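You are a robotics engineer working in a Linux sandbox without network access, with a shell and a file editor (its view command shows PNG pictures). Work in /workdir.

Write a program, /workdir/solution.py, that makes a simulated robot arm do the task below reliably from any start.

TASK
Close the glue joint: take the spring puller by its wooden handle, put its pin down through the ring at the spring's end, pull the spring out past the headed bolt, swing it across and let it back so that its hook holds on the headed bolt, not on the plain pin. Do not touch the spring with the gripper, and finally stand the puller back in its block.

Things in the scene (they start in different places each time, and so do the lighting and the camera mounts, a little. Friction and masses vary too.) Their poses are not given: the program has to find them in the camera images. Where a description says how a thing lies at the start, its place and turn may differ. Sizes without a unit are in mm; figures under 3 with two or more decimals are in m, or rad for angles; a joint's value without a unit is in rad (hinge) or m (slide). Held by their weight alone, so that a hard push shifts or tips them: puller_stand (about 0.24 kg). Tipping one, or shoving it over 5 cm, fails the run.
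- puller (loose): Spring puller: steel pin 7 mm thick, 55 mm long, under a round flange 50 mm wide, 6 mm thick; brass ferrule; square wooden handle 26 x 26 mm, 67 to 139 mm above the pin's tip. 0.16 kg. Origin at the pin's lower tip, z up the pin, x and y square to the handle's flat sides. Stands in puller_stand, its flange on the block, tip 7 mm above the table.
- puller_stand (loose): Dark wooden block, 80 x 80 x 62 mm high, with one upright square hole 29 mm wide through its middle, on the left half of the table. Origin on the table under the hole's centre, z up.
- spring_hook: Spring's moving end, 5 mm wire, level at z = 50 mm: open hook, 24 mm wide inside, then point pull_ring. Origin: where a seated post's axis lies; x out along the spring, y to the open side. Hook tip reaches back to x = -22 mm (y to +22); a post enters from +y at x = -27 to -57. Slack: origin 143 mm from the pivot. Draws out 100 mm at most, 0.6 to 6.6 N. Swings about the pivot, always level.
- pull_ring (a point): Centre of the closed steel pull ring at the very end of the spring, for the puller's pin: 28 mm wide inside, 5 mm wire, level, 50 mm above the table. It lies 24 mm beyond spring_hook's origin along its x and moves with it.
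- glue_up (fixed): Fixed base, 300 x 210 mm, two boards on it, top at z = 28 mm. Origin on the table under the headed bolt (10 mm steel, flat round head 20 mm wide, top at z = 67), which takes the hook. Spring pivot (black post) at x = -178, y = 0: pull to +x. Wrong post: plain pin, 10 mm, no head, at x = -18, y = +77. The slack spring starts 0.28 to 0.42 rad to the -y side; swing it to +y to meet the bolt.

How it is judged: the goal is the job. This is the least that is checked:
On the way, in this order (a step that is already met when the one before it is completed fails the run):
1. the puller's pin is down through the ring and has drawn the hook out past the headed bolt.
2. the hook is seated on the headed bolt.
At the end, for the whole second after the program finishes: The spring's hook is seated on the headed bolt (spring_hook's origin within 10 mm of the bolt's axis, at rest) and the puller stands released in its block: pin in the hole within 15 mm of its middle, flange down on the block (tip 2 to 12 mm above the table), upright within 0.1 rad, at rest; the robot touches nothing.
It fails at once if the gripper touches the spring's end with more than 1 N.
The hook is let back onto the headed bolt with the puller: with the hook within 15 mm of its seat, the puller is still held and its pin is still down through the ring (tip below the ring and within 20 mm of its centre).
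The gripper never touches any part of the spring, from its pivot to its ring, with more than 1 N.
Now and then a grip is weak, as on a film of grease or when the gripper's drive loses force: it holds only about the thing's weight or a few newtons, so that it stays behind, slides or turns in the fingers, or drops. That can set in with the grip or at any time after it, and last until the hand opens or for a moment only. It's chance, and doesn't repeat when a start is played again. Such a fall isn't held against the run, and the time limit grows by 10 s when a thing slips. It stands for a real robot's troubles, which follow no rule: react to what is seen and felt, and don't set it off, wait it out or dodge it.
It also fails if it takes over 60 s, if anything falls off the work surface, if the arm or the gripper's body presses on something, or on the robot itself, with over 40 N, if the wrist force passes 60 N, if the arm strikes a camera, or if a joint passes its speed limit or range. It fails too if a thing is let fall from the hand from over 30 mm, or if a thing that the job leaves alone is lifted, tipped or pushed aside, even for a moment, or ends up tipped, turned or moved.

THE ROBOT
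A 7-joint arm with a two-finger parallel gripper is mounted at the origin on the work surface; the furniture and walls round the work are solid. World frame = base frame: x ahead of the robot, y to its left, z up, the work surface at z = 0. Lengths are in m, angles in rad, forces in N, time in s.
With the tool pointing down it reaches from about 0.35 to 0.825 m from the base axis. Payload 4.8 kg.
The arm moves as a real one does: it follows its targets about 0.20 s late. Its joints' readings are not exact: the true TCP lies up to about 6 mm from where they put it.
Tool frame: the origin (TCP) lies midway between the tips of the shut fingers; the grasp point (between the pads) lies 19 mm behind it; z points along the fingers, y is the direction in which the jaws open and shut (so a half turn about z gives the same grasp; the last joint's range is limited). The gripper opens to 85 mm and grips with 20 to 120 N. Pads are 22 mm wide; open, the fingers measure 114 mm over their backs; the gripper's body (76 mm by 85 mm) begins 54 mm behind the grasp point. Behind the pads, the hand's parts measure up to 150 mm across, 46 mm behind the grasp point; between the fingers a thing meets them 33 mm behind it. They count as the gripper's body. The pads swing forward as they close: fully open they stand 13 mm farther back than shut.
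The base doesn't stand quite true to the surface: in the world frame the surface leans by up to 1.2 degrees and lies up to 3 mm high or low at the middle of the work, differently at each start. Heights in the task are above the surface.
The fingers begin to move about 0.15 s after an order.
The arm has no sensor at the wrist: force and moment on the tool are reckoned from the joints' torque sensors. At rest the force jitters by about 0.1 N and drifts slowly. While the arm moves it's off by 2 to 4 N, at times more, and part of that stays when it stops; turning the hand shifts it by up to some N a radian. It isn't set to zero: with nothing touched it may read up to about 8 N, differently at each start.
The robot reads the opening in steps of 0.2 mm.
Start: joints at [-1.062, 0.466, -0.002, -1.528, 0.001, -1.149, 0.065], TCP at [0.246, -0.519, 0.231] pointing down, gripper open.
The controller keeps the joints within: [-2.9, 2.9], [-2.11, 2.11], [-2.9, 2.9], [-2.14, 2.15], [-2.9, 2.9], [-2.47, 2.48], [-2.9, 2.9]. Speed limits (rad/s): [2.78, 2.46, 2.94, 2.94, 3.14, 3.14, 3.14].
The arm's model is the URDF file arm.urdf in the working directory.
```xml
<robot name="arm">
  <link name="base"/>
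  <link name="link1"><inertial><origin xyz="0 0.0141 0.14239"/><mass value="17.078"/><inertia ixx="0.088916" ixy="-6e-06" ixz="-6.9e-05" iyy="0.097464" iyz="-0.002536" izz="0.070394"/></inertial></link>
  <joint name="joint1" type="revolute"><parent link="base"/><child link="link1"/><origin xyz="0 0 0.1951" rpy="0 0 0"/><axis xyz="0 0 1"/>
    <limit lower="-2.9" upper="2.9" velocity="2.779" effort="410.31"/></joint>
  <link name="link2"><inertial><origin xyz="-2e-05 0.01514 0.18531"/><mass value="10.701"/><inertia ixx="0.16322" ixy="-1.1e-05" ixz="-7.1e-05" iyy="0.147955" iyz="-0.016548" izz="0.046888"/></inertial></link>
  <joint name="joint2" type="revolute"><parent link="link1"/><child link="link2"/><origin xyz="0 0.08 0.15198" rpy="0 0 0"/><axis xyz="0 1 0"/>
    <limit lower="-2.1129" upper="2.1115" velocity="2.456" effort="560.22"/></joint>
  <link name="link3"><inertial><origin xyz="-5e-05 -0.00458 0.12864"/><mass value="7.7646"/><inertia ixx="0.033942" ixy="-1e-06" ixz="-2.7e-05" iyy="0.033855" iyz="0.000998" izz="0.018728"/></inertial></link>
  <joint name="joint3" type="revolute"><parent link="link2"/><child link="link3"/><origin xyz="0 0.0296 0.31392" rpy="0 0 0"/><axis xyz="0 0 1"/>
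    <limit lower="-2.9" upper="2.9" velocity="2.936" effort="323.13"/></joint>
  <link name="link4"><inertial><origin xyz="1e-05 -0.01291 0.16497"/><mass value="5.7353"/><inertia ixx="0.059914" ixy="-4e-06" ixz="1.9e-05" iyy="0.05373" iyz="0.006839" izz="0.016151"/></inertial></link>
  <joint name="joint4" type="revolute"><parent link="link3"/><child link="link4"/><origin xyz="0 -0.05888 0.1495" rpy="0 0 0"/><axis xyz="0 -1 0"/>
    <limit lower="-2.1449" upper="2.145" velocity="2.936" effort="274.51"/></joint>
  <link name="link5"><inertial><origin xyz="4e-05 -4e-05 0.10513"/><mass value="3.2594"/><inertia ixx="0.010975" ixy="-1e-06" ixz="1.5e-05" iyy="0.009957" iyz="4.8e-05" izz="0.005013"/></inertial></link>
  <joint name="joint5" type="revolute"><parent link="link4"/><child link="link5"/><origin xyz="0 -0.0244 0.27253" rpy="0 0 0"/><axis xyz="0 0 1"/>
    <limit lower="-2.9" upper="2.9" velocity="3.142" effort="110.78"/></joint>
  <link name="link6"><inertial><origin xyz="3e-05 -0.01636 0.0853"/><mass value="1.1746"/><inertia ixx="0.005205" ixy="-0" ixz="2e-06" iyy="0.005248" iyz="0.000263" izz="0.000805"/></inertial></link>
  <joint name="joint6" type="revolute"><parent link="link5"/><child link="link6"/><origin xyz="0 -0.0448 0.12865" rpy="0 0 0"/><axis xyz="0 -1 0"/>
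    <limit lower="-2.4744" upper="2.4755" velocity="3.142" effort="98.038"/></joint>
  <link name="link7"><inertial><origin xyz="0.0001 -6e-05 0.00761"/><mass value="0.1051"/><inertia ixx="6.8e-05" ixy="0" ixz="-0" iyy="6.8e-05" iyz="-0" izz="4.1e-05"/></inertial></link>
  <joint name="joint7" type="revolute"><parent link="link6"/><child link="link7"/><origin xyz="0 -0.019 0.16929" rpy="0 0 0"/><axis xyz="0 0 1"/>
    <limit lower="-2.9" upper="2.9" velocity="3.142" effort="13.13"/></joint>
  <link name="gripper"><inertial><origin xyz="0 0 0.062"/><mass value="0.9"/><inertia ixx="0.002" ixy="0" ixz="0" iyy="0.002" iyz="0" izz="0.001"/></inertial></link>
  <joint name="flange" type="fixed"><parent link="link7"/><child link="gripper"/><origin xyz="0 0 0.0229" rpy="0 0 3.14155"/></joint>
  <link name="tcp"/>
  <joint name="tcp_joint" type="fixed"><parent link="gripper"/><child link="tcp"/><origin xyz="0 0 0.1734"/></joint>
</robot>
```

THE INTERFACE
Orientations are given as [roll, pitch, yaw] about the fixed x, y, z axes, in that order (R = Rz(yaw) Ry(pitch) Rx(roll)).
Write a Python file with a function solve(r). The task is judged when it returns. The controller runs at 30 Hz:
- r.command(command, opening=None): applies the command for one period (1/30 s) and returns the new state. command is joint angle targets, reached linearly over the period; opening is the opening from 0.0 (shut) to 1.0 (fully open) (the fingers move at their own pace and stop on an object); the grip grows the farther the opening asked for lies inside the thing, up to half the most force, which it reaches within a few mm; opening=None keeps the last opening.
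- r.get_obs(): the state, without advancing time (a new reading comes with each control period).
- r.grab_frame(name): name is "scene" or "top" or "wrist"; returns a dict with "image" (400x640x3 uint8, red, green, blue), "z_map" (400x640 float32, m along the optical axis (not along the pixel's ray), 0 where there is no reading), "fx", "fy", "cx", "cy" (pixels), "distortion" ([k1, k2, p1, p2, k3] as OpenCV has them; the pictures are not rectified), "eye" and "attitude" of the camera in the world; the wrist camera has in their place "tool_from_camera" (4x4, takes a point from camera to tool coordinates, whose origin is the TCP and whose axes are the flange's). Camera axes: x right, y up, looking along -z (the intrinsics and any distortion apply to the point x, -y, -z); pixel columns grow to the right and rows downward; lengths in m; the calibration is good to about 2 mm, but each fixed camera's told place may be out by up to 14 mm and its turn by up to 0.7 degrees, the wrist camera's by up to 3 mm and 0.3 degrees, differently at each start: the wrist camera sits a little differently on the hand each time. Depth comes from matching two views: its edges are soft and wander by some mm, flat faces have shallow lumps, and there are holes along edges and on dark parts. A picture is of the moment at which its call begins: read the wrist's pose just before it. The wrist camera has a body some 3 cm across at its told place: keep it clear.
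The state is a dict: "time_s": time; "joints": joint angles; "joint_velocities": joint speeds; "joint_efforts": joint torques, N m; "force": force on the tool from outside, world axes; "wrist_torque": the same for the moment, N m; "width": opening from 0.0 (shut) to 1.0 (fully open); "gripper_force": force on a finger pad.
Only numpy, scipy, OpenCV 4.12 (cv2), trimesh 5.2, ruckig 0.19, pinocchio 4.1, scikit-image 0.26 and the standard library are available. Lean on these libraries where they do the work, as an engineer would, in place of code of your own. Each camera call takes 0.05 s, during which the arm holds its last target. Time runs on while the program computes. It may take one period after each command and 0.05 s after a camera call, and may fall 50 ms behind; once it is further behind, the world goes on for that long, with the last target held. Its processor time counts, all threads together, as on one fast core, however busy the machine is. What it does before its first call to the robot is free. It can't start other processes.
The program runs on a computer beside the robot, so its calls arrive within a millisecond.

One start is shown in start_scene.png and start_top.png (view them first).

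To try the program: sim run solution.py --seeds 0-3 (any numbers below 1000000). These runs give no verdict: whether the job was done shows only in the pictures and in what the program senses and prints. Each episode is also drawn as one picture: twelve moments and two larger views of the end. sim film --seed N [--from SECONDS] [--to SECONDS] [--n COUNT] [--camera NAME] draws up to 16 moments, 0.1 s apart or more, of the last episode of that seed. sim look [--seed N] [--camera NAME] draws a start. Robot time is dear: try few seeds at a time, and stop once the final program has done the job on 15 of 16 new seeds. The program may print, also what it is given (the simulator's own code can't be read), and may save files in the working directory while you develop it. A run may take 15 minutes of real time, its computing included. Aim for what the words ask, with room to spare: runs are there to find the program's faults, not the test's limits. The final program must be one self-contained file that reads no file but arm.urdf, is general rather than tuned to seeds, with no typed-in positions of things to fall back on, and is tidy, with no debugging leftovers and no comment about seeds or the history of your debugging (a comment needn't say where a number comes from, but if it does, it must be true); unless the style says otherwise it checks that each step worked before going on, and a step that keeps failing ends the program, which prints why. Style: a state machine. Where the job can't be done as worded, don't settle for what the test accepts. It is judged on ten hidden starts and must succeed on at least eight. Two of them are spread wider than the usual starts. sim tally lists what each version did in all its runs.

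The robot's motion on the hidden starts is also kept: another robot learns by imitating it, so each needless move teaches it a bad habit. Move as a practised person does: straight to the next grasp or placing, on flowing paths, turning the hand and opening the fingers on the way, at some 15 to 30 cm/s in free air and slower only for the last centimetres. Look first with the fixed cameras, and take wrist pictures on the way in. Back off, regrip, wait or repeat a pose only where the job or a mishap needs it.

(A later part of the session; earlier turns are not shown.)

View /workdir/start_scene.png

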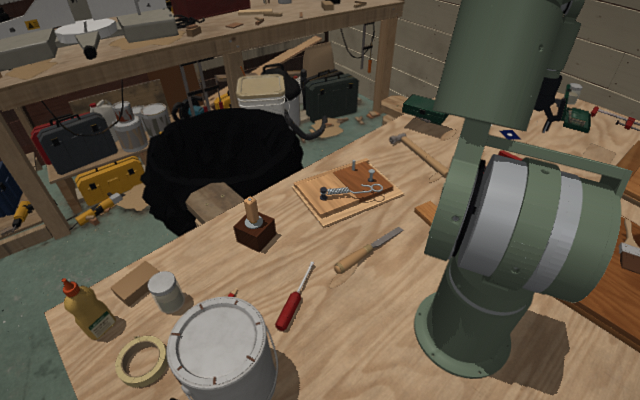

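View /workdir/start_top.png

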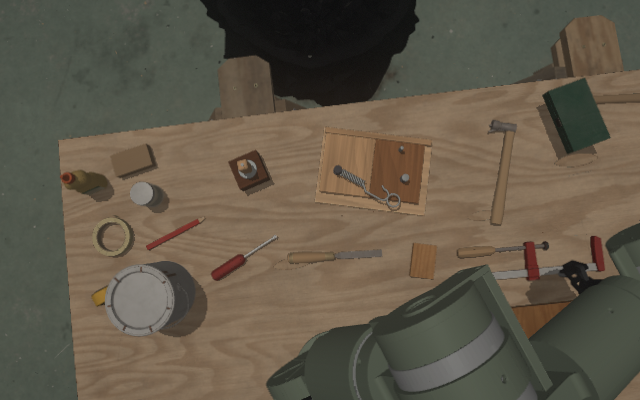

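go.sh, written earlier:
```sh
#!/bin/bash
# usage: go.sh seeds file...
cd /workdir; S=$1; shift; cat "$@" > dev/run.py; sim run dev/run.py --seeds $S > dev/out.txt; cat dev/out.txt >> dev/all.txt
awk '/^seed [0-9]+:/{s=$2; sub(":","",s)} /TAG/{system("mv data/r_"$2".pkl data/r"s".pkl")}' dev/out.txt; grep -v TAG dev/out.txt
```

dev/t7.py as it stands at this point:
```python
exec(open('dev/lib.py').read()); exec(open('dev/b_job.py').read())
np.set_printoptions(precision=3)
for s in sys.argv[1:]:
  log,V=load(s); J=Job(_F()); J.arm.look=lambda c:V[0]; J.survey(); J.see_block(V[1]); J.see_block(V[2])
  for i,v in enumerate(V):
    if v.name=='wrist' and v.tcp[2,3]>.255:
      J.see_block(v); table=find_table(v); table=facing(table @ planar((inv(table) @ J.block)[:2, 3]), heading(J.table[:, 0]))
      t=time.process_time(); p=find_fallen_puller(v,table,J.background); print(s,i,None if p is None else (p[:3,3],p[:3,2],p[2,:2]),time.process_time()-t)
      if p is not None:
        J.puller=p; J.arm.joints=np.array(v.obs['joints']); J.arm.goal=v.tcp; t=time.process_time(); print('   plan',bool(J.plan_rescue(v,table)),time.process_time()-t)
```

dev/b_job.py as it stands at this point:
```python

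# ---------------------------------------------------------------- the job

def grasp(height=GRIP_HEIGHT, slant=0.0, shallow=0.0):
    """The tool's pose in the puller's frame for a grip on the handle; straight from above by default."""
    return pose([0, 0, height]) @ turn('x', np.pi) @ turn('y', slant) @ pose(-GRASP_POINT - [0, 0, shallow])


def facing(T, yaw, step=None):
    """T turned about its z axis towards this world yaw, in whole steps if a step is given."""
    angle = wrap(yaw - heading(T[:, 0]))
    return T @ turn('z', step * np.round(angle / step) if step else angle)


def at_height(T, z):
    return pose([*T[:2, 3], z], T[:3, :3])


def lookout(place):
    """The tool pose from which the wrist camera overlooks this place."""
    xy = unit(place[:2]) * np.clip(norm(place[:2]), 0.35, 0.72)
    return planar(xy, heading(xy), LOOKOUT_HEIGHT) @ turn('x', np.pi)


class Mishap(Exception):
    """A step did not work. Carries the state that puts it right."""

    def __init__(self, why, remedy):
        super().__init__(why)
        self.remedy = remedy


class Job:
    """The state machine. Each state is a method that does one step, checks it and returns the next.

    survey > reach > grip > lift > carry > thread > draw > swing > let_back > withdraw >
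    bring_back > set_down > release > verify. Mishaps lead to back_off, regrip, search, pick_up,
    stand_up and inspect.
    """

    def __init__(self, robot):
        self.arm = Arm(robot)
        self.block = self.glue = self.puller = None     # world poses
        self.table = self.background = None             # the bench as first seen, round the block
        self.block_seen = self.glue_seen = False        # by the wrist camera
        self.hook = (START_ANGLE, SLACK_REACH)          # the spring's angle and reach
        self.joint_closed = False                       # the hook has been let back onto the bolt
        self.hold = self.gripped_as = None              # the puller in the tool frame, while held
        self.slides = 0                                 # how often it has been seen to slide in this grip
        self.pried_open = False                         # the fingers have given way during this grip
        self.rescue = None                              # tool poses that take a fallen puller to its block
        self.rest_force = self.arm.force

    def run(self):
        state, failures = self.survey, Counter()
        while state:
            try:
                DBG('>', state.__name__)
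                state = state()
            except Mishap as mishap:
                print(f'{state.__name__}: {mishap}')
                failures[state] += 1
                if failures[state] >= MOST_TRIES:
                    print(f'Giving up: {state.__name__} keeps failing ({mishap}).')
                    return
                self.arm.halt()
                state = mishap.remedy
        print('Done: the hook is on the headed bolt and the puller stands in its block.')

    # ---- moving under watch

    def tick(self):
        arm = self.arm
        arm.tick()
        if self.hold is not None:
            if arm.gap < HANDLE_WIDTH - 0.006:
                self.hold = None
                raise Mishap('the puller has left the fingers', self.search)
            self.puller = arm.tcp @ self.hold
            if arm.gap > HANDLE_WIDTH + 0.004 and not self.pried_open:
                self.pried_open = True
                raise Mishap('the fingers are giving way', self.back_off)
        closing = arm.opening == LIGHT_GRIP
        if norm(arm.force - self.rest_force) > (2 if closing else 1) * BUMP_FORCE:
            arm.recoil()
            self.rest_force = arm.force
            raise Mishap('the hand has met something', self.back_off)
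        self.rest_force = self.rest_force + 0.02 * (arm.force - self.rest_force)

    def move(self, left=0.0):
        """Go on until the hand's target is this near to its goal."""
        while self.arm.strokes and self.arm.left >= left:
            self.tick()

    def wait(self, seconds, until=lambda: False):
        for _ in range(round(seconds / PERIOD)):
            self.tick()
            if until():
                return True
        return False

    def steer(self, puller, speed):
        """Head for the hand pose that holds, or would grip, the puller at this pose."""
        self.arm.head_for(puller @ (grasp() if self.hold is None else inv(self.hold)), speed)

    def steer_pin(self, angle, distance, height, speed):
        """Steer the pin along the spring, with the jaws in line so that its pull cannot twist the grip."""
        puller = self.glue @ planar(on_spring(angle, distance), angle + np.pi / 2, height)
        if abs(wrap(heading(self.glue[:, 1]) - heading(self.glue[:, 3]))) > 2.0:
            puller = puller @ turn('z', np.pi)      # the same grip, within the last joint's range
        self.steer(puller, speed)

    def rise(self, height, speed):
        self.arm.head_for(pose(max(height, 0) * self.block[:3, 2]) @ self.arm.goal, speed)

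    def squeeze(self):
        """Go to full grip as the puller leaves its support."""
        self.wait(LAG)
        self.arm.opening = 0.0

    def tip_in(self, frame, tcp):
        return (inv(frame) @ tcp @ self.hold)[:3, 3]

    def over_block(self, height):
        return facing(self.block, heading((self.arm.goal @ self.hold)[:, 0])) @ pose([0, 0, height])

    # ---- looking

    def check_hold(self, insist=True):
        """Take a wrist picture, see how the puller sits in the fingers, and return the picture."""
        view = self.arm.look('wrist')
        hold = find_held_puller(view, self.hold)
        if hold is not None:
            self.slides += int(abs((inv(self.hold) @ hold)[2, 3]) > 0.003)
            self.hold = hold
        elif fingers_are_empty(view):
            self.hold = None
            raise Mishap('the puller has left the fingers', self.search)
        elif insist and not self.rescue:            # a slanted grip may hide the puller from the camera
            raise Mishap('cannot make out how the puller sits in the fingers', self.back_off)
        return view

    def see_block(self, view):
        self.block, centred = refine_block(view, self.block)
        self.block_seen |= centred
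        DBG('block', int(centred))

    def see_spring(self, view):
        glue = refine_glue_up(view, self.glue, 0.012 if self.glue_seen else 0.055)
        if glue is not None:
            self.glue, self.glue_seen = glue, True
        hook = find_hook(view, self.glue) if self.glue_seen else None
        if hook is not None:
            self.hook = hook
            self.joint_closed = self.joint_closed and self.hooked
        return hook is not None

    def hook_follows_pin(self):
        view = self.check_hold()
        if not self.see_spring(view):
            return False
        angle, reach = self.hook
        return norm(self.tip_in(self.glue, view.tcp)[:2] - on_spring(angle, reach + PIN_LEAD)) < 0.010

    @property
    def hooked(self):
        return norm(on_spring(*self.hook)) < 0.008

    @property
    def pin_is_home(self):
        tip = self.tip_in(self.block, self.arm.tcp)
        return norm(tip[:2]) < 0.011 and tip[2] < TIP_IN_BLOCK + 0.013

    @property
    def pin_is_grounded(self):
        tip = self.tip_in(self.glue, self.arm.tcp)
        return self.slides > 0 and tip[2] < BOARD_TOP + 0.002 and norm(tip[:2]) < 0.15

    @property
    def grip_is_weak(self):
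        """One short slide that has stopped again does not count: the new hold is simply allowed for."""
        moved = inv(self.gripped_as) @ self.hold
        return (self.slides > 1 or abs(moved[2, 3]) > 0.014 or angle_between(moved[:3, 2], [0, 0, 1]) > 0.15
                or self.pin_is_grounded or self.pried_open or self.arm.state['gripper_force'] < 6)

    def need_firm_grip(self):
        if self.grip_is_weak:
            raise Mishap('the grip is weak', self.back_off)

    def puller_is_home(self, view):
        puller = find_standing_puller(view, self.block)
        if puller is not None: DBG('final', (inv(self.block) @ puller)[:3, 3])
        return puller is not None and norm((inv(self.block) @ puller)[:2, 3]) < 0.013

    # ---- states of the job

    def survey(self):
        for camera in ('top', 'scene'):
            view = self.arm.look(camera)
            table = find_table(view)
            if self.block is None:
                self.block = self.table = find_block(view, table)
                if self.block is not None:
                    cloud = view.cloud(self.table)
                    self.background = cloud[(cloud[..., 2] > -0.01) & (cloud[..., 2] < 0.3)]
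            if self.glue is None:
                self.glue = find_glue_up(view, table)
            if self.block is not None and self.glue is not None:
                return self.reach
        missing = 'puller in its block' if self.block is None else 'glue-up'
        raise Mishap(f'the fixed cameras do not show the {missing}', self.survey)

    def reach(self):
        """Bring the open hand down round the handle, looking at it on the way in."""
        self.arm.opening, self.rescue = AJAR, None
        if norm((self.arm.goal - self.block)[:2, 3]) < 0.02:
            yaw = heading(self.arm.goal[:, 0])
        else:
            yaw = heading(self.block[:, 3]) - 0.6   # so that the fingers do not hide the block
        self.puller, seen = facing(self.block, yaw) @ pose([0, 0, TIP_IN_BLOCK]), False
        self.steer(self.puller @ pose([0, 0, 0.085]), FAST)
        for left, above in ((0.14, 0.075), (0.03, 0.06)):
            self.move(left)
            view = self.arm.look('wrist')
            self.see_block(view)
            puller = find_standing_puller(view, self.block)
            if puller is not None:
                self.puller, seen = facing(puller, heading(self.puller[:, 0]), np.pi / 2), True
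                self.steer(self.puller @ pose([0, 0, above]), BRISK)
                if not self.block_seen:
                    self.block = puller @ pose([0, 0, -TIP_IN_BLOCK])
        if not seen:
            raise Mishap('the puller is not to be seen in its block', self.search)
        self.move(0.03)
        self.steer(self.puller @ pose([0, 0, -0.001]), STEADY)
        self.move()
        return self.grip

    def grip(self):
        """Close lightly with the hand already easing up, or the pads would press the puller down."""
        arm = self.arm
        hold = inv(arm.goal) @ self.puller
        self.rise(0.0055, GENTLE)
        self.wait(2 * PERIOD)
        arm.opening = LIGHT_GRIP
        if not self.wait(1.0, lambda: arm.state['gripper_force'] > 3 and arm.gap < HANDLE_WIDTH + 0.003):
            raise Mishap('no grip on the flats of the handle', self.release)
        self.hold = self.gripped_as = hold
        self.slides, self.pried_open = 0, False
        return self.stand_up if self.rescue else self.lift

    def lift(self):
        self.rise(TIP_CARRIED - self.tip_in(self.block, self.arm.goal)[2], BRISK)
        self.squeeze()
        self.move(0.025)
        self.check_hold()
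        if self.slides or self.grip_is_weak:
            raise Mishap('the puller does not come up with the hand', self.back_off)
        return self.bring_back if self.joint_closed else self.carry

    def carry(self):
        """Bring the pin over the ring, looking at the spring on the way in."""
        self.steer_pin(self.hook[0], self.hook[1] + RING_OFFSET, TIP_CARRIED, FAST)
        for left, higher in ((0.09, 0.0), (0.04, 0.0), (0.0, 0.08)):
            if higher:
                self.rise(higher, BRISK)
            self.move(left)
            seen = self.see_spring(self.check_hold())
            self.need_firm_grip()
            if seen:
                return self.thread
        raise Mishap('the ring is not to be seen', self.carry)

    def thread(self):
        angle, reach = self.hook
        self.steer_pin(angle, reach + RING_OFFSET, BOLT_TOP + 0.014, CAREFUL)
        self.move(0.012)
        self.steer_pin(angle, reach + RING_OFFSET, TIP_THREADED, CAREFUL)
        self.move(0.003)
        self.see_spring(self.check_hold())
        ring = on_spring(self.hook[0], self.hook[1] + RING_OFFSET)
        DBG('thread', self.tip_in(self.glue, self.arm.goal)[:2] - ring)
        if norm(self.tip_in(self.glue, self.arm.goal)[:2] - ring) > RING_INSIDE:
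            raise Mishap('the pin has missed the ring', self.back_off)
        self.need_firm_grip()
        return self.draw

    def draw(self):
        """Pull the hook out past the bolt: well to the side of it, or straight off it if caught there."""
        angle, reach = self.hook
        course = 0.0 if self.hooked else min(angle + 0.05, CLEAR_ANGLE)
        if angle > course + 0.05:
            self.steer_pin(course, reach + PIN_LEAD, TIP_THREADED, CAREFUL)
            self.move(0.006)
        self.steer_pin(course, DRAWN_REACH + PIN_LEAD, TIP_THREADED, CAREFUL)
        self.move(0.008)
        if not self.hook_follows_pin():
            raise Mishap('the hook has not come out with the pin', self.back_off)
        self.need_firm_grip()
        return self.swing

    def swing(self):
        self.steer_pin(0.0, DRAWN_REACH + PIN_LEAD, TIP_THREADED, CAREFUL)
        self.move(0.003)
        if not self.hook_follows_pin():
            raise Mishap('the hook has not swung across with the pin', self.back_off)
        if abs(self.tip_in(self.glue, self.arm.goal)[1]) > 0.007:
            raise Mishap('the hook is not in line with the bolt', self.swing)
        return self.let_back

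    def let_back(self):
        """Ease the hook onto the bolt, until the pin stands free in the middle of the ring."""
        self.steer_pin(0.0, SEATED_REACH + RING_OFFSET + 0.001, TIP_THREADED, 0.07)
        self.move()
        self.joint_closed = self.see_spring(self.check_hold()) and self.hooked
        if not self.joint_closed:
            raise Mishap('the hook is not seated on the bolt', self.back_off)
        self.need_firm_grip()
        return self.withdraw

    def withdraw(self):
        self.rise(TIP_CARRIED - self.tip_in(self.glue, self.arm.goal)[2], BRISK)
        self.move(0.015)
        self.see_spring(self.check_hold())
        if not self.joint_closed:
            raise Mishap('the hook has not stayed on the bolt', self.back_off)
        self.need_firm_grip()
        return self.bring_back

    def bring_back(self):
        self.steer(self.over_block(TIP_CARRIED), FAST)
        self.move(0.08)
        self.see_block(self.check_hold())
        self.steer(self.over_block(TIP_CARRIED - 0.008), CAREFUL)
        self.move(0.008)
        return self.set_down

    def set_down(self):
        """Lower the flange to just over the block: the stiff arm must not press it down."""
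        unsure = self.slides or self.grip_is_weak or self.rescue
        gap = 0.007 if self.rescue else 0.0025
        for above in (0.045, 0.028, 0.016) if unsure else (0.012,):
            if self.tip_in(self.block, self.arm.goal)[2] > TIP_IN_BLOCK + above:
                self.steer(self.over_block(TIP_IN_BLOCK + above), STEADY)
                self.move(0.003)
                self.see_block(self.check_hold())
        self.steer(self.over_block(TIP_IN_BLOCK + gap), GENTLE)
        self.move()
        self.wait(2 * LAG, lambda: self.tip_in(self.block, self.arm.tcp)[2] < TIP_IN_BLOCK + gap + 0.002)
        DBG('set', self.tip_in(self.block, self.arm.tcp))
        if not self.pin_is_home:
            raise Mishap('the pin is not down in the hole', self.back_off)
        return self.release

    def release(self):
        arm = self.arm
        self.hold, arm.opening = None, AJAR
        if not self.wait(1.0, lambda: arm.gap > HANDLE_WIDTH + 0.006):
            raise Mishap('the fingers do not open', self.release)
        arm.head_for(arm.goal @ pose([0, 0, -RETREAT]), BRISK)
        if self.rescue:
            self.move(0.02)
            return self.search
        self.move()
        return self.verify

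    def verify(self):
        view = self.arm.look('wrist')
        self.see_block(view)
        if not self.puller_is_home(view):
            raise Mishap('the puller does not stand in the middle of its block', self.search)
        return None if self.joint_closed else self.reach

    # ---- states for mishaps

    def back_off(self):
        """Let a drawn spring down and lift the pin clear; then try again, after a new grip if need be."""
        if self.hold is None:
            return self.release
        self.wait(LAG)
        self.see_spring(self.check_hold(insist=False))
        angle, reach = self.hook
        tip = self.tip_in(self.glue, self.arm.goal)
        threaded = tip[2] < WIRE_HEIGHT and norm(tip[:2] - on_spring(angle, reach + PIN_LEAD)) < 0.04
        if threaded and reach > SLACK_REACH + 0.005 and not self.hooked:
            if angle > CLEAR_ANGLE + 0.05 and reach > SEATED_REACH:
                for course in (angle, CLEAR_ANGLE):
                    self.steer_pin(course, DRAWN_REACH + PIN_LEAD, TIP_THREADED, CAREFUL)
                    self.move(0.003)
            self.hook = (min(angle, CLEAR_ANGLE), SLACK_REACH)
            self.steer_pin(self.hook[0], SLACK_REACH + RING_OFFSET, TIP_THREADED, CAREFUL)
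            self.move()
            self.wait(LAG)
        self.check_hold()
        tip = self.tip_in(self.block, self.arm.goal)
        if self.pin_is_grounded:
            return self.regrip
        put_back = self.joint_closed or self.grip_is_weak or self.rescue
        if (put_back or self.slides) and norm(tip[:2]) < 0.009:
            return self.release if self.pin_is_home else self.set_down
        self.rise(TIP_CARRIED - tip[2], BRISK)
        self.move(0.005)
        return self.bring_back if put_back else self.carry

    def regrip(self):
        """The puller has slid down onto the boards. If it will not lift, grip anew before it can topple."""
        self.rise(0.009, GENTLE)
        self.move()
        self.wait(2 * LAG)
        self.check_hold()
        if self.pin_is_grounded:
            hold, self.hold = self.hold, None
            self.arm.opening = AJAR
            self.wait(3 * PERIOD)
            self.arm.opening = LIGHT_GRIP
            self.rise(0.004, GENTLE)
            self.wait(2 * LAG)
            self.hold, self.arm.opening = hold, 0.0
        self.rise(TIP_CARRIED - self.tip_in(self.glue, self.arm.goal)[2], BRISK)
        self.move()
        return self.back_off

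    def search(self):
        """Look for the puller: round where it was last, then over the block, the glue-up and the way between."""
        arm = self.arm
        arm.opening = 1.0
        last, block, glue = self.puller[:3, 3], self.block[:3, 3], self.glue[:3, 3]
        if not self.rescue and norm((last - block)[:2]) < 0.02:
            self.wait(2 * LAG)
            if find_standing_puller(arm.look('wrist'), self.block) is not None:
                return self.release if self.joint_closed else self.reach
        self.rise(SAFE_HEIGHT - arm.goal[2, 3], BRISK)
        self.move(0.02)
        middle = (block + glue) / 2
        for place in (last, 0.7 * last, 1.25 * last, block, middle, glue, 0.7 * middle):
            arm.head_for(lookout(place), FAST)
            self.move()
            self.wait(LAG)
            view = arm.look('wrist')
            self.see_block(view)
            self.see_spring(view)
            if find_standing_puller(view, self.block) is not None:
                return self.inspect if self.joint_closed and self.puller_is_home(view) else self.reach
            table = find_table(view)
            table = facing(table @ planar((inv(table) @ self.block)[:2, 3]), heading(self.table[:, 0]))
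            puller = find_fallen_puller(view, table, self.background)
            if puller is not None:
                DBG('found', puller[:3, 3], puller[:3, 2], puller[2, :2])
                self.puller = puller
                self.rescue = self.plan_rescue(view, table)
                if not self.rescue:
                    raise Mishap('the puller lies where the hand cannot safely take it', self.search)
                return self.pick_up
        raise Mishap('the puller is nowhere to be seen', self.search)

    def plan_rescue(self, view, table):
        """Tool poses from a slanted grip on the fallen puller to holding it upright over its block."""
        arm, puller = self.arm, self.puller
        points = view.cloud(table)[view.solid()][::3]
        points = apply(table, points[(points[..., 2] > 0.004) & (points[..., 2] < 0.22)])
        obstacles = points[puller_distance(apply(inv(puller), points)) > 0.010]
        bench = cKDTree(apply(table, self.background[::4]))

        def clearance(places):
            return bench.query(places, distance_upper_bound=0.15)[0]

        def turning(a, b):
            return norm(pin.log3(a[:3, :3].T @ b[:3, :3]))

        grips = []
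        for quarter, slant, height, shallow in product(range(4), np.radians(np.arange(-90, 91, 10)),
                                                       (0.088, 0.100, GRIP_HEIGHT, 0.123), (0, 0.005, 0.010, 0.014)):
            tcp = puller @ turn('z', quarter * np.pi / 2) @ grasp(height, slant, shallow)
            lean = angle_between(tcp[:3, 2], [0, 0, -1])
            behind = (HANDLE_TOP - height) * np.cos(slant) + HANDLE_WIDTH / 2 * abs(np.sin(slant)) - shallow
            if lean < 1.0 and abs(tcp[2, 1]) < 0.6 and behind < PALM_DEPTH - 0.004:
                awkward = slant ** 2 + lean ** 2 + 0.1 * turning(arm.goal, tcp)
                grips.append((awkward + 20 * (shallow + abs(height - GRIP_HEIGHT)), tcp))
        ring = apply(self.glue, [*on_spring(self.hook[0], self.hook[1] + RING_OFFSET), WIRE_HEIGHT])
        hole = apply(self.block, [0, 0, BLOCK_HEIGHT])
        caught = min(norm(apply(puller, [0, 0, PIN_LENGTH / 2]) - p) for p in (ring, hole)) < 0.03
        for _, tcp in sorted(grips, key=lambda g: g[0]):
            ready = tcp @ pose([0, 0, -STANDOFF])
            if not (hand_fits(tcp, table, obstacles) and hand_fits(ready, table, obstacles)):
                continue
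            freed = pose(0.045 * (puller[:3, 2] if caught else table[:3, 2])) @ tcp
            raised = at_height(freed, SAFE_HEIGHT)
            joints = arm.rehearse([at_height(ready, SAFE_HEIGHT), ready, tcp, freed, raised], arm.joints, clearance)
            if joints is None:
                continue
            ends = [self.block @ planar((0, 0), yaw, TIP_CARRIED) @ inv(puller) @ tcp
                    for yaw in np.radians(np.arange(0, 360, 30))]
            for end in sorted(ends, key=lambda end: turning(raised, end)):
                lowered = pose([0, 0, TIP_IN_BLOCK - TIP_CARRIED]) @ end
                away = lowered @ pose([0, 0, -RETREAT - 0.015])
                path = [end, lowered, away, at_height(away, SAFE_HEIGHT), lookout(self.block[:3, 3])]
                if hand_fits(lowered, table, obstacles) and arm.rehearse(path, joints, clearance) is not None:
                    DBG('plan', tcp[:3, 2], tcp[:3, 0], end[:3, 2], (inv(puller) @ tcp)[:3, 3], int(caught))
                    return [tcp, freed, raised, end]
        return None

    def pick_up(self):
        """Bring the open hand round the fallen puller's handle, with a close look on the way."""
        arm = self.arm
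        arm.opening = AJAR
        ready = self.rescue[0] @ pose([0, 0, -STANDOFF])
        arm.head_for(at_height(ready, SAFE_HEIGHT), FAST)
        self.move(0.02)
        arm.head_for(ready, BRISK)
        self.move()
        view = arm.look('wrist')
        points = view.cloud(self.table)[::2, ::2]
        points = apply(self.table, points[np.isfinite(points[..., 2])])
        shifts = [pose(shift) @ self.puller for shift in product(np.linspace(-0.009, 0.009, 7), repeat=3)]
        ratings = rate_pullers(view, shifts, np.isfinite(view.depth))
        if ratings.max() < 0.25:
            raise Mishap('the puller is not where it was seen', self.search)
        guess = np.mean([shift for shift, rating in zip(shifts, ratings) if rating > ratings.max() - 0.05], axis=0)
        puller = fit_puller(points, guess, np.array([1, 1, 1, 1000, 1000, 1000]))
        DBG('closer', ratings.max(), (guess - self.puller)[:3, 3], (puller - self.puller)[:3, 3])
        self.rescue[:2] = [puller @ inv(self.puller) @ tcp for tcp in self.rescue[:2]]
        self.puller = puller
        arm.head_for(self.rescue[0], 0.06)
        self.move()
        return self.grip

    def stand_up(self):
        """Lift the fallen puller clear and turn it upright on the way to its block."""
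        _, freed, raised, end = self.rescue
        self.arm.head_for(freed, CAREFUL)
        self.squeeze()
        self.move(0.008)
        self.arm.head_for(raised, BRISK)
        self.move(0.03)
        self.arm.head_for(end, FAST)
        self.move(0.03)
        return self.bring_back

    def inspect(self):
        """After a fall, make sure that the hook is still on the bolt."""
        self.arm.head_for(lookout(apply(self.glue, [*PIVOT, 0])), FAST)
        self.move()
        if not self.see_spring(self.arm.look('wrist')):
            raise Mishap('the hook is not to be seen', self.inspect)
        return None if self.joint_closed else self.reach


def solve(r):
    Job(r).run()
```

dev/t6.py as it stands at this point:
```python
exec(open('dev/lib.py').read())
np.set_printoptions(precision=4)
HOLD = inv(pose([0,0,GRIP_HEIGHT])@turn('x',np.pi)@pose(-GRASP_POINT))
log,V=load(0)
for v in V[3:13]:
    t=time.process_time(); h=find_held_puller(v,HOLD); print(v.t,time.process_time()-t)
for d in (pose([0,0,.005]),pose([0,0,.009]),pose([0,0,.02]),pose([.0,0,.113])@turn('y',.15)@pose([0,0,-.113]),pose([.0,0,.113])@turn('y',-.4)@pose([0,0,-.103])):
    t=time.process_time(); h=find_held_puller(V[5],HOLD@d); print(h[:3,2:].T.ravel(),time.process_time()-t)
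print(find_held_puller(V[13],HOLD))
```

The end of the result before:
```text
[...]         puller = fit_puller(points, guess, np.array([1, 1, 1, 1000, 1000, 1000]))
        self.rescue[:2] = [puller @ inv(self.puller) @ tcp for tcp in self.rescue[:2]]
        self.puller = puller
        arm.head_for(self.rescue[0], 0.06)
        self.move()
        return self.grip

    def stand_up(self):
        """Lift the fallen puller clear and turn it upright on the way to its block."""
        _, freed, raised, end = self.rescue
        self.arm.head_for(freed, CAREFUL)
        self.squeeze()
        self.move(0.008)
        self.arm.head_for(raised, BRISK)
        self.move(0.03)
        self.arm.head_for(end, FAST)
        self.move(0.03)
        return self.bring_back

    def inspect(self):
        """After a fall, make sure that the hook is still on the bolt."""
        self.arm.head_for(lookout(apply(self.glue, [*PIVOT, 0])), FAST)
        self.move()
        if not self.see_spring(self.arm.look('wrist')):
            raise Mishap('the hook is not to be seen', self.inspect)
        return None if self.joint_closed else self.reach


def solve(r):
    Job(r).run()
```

```bash
cd /workdir; python - <<'E'
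def rep(s,a,b):
    assert s.count(a)==1,(a,s.count(a)); return s.replace(a,b)
s=open('dev/b_job.py').read()
s=rep(s,"""        self.check_hold()
        if self.slides or self.grip_is_weak:
            raise Mishap('the puller does not come up with the hand', self.back_off)
""","""        self.check_hold()
        if (self.hold - self.gripped_as)[2, 3] > 0.009 or self.grip_is_weak:
            raise Mishap('the puller does not come up with the hand', self.back_off)
        self.gripped_as, self.slides = self.hold, 0     # slides count from the hold as seen, not as planned
""")
open('dev/b_job.py','w').write(s)
E
rm -f data/r_*; dev/go.sh 18 dev/a_base.py dev/b_job.py dev/rec.py dev/fault.py dev/plan.py | grep -v "hold \[\|block [01]"
sed -i 's/+.8 and/+.5 and/; s/26.2/27/' dev/plan.py;  dev/go.sh 19 dev/a_base.py dev/b_job.py dev/rec.py dev/fault.py dev/plan.py | grep -v "block [01]"
```

```text
seed 18: ran (26.65 s, 1.27 s of it while the program computed)
  peaks (forces smoothed over 0.04 s; joint_speed as a share of its limit): {'wrist_N': 6.67, 'joint_speed': 0.36}
  printed:
     9.03 > let_back
    10.05 hook 0.01 0.1795 0.5144
    10.05 > withdraw
    10.66 hook 0.01 0.18 0.5133
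    withdraw: the grip is weak
    10.66 > back_off
    back_off: the puller has left the fingers
    10.91 > search
    11.93 hook 0.004 0.1775 0.6816
    12.43 fallen 1.0
    12.43 found [ 0.5251 -0.0871  0.0377] [-0.9263  0.1821  0.3299] [-0.9406 -0.081 ]
    13.13 plan [-0.1404  0.1137 -0.9835] [ 0.9653 -0.205  -0.1615] [-0.8747  0.4449 -0.1924] [0.0187 0.     0.1097] 1
    13.13 > pick_up
    14.68 closer 1.0 [-0.001  0.     0.002] [-0.0017 -0.001   0.0005]
    15.95 > grip
    16.38 > stand_up
    19.15 > bring_back
    19.40 > set_down
    20.90 set [-0.0002 -0.0002  0.0156]
    20.90 > release
    21.63 > search
    23.92 hook -0.02 0.1785 0.7641
    23.92 final [-0.0022 -0.0008  0.007 ]
    23.92 > inspect
    25.20 hook -0.005 0.179 0.7991
    Done: the hook is on the headed bolt and the puller stands in its block.
    grip min (15, 5.57)
seed 18 drawn, picture: /workdir/pics/film_57_18.png
1 run
seed 19: stopped at 53.18 s: the force at the wrist passed 60 N (53.18 s, 6.73 s of it while the program computed)
  peaks (forces smoothed over 0.04 s; joint_speed as a share of its limit): {'wrist_N': 65.33, 'joint_speed': 0.34}
  printed:
    10.23 > let_back
    11.25 hold [ 0.0021 -0.0027  0.1011] [-0.     -0.0278 -0.    ] 0.2368
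    11.25 hold [-0.0006 -0.0001  0.1066] [-0.     -0.0016 -0.    ] 0.6111
    11.31 hook 0.01 0.1785 0.4728
    let_back: the grip is weak
    11.31 > back_off
    11.56 hold [-0.0013 -0.0001  0.1065] [-0.      0.0054 -0.    ] 0.6389
    11.56 hook 0.004 0.18 0.4482
    11.61 hold [-0.0006  0.0005  0.1066] [-0.     -0.0061 -0.    ] 0.6944
    11.61 > regrip
    12.49 hold [0.0065 0.0005 0.1085] [-0.     -0.0518 -0.    ] -0.6316
    12.49 hold [-0.0009  0.0005  0.1155] [-0.     -0.1148 -0.    ] 0.65
    regrip: the puller has left the fingers
    13.19 > search
    14.64 hook 0.004 0.1775 0.6704
    15.19 fallen 0.913
    15.19 found [ 0.5718 -0.2041  0.0335] [-0.9311  0.1144  0.3463] [-0.9337  0.0907]
    15.84 plan [-0.0141 -0.0898 -0.9959] [ 0.996  -0.0891 -0.0061] [-0.4693  0.8131 -0.3446] [0.0179 0.     0.1065] 1
    15.84 > pick_up
    17.43 closer 0.9286 [-0.003  0.     0.   ] [-0.0031  0.0005 -0.0003]
    18.69 > grip
    grip: no grip on the flats of the handle
    19.76 > release
    20.29 > search
    22.04 hook 0.004 0.1785 0.6951
    22.52 fallen 0.0341
    23.98 hook 0.001 0.177 0.4356
    24.51 fallen 0.6557
    24.51 found [ 0.5715 -0.2042  0.035 ] [-0.9301  0.1344  0.3418] [-0.6932  0.6345]
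    search: the puller lies where the hand cannot safely take it
    24.57 > search
    26.02 hook 0.01 0.1785 0.7054
    26.57 fallen 0.6
    26.57 found [ 0.5746 -0.2063  0.0322] [-0.9314  0.1479  0.3326] [-0.6607  0.673 ]
    search: the puller lies where the hand cannot safely take it
    26.63 > search
    27.22 hook 0.004 0.179 0.7042
    27.73 fallen 1.0
    27.73 found [ 0.5722 -0.2054  0.0327] [-0.9276  0.1418  0.3456] [-0.9319  0.11  ]
    28.32 plan [-0.0182 -0.1086 -0.9939] [ 0.9938 -0.1113 -0.006 ] [-0.469   0.8133 -0.3443] [0.0179 0.     0.1065] 1
    28.32 > pick_up
    30.01 closer 0.9643 [-0.003  0.     0.   ] [-0.0032  0.0004  0.0009]
    31.24 > grip
    grip: no grip on the flats of the handle
    32.31 > release
    32.84 > search
    34.59 hook 0.01 0.1785 0.6856
    35.08 fallen 0.7
    35.08 found [ 0.5731 -0.206   0.0321] [-0.9268  0.1644  0.3377] [-0.6995  0.6299]
    search: the puller lies where the hand cannot safely take it
    35.14 > search
    35.73 hook 0.007 0.178 0.7009
    36.19 fallen 0.7561
    36.19 found [ 0.5721 -0.2064  0.0316] [-0.9201  0.1718  0.3519] [-0.8749  0.3328]
    36.66 plan [-0.0504 -0.3304 -0.9425] [ 0.9975 -0.0626 -0.0314] [-0.4689  0.8134 -0.3441] [0.0179 0.     0.1065] 1
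    36.66 > pick_up
    38.34 closer 0.8846 [-0.0045  0.003   0.    ] [-0.0042  0.0019  0.0001]
    39.61 > grip
    grip: no grip on the flats of the handle
    40.67 > release
    41.34 > search
    43.12 hook 0.001 0.179 0.7062
    43.59 fallen 0.7317
    43.59 found [ 0.5729 -0.2048  0.0324] [-0.9245  0.178   0.3371] [-0.7457  0.5747]
    44.32 plan [-0.2113 -0.5715 -0.7929] [ 0.976  -0.08   -0.2025] [-0.4956  0.8504 -0.1767] [ 0.0187 -0.      0.1097] 1
    44.32 > pick_up
    46.07 closer 0.9565 [-0.007  0.003 -0.002] [-0.0052  0.0021 -0.0027]
    47.37 > grip
    47.80 > stand_up
    51.37 > bring_back
    51.45 hold [ 0.111  -0.      0.0015] [-0.     -0.0059 -0.    ] 0.7391
    51.58 > set_down
    52.13 hold [ 0.111  -0.      0.0015] [-0.     -0.0007 -0.    ] 0.7826
    52.58 hold [ 0.1102 -0.      0.002 ] [-0.     -0.0061 -0.    ] 0.7826
    53.07 hold [ 0.1102 -0.      0.002 ] [-0.      0.0004 -0.    ] 0.6957
    grip min (0, 13.03)
seed 19 drawn, picture: /workdir/pics/film_58_19.png
1 run
```

```bash
cd /workdir; python -c "
exec(open('dev/lib.py').read()); trace(19,19,19.5,2); trace(19,31.6,31.9,2); trace(19,52.7,53.2,1)
log,V=load(19); sheet(19,[i for i,v in enumerate(V) if 17<v.t<18 or 23<v.t<26.2 or v.t>52])"
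```

View /workdir/pics/h.png

View /workdir/pics/film_58_19.png

```text
19.02 [ 462.3 -192.6   53.1] [0.7 0.1 5.8] F [-3.2 -3.2  2.7] M [0.5 2.8 2. ] w 39.6 g 0.4 o 0.29
19.09 [ 462.7 -192.9   54.4] [0.4 0.4 4.5] F [-2.  -1.6  1.2] M [3.1 1.1 2.6] w 33.4 g 59.4 o 0.29
19.16 [ 462.4 -193.1   56.2] [0.7 0.6 2.7] F [-2.7 -2.4 -1. ] M [2.4 1.6 2.7] w 33.3 g 59.5 o 0.29
19.23 [ 462.5 -193.2   57.8] [0.6 0.8 1.1] F [-2.1 -1.4 -1.7] M [2.9 2.7 2.1] w 33.3 g 59.6 o 0.29
19.29 [ 462.6 -193.4   58.8] [0.5 0.9 0.1] F [-2.8 -0.3 -0.9] M [3.4 4.1 1.6] w 33.3 g 59.7 o 0.29
19.36 [ 462.5 -193.4   59.2] [ 0.6  1.  -0.3] F [-2.9 -0.  -1.6] M [3.2 3.9 1.3] w 33.3 g 59.8 o 0.29
19.43 [ 462.3 -193.5   59.2] [ 0.8  1.  -0.3] F [-2.9  0.  -1.3] M [3.5 4.1 1.5] w 33.3 g 59.7 o 0.29
19.49 [ 462.1 -193.5   59.2] [ 1.   1.  -0.3] F [-2.9  0.  -1.4] M [3.4 3.9 1.4] w 33.3 g 59.7 o 0.29
31.61 [ 463.1 -191.6   54. ] [0.6 0.5 5.2] F [-2.4 -1.3  1.4] M [0.5 2.3 0.5] w 34.8 g 27.6 o 0.29
31.68 [ 463.1 -191.9   55.7] [0.6 0.8 3.5] F [-1.9 -0.8 -0.5] M [2.1 1.  1.5] w 33.3 g 59.6 o 0.29
31.74 [ 463.  -192.1   57.5] [0.7 1.  1.8] F [-2.2 -1.  -0.7] M [3.1 2.7 1.8] w 33.1 g 59.7 o 0.29
31.81 [ 463.1 -192.3   58.8] [0.6 1.2 0.4] F [-2.5 -0.7 -1.1] M [3.8 3.8 1.7] w 33.1 g 59.8 o 0.29
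31.88 [ 463.1 -192.5   59.6] [ 0.6  1.4 -0.4] F [-2.7 -0.8 -2.4] M [3.7 3.4 2.1] w 33.1 g 59.9 o 0.29
52.72 [568.3 354.1 141.8] [ 1.7 -5.2 -3.4] F [ 0.3 -2.   1.4] M [-7.1 -6.1 -0.7] w 25.1 g 59.0 o 0.00
52.75 [567.8 353.  139.2] [ 3.  -5.3 -3.3] F [-0.3 -3.1  0.8] M [-6.5 -6.1 -0.9] w 25.1 g 59.0 o 0.00
52.78 [567.3 352.1 137.4] [ 4.4 -5.7 -4.4] F [ 0.2 -3.6  0.5] M [-6.3 -5.4 -1.1] w 25.1 g 59.0 o 0.00
52.82 [567.1 351.4 136.5] [ 5.6 -6.4 -6.8] F [-0.8 -2.3  0.2] M [-6.8 -5.8 -0.6] w 25.1 g 59.0 o 0.00
52.85 [567.4 350.6 136.3] [ 6.4 -7.2 -9.9] F [-0.7 -2.  -0.5] M [-6.9 -5.2 -0.5] w 25.1 g 59.0 o 0.00
52.88 [568.2 349.8 136.5] [  6.7  -7.8 -13.5] F [-1.6 -2.5  0.7] M [-6.  -6.  -0.7] w 25.1 g 59.0 o 0.00
52.92 [569.5 348.8 136.7] [  6.3  -8.3 -16.8] F [-1.4 -2.8  0.9] M [-5.5 -5.8 -0.9] w 25.1 g 59.0 o 0.00
52.95 [571.1 347.8 136.6] [  5.5  -8.4 -19.3] F [ 0.1 -2.5  1.8] M [-5.7 -5.  -1.1] w 25.1 g 59.0 o 0.00
52.98 [572.8 346.6 135.8] [  4.4  -8.1 -20.5] F [-1.2 -1.4  3.6] M [-6.3 -6.5 -0.9] w 25.1 g 59.0 o 0.00
53.02 [574.5 345.3 134.2] [  3.3  -7.6 -20.6] F [-1.2 -2.1  4.1] M [-6.  -6.7 -1.2] w 25.1 g 59.0 o 0.00
53.10 [577.5 342.1 126.6] [  0.5  -4.7 -13.8] F [ 0.  -2.4  3.2] M [-4.6 -3.8  0. ] w 25.1 g 59.0 o 0.00
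53.13 [577.8 341.1 123.8] [  0.2  -3.5 -11.8] F [ 0.3  1.4 81.8] M [116.2  63.   -7.2] w 25.1 g 59.0 o 0.00
53.17 [577.8 340.5 123.9] [-2.3  2.8  3.7] F [11.5 -4.2 88.6] M [122.1  61.6 -19.7] w 25.1 g 60.0 o 0.00
```

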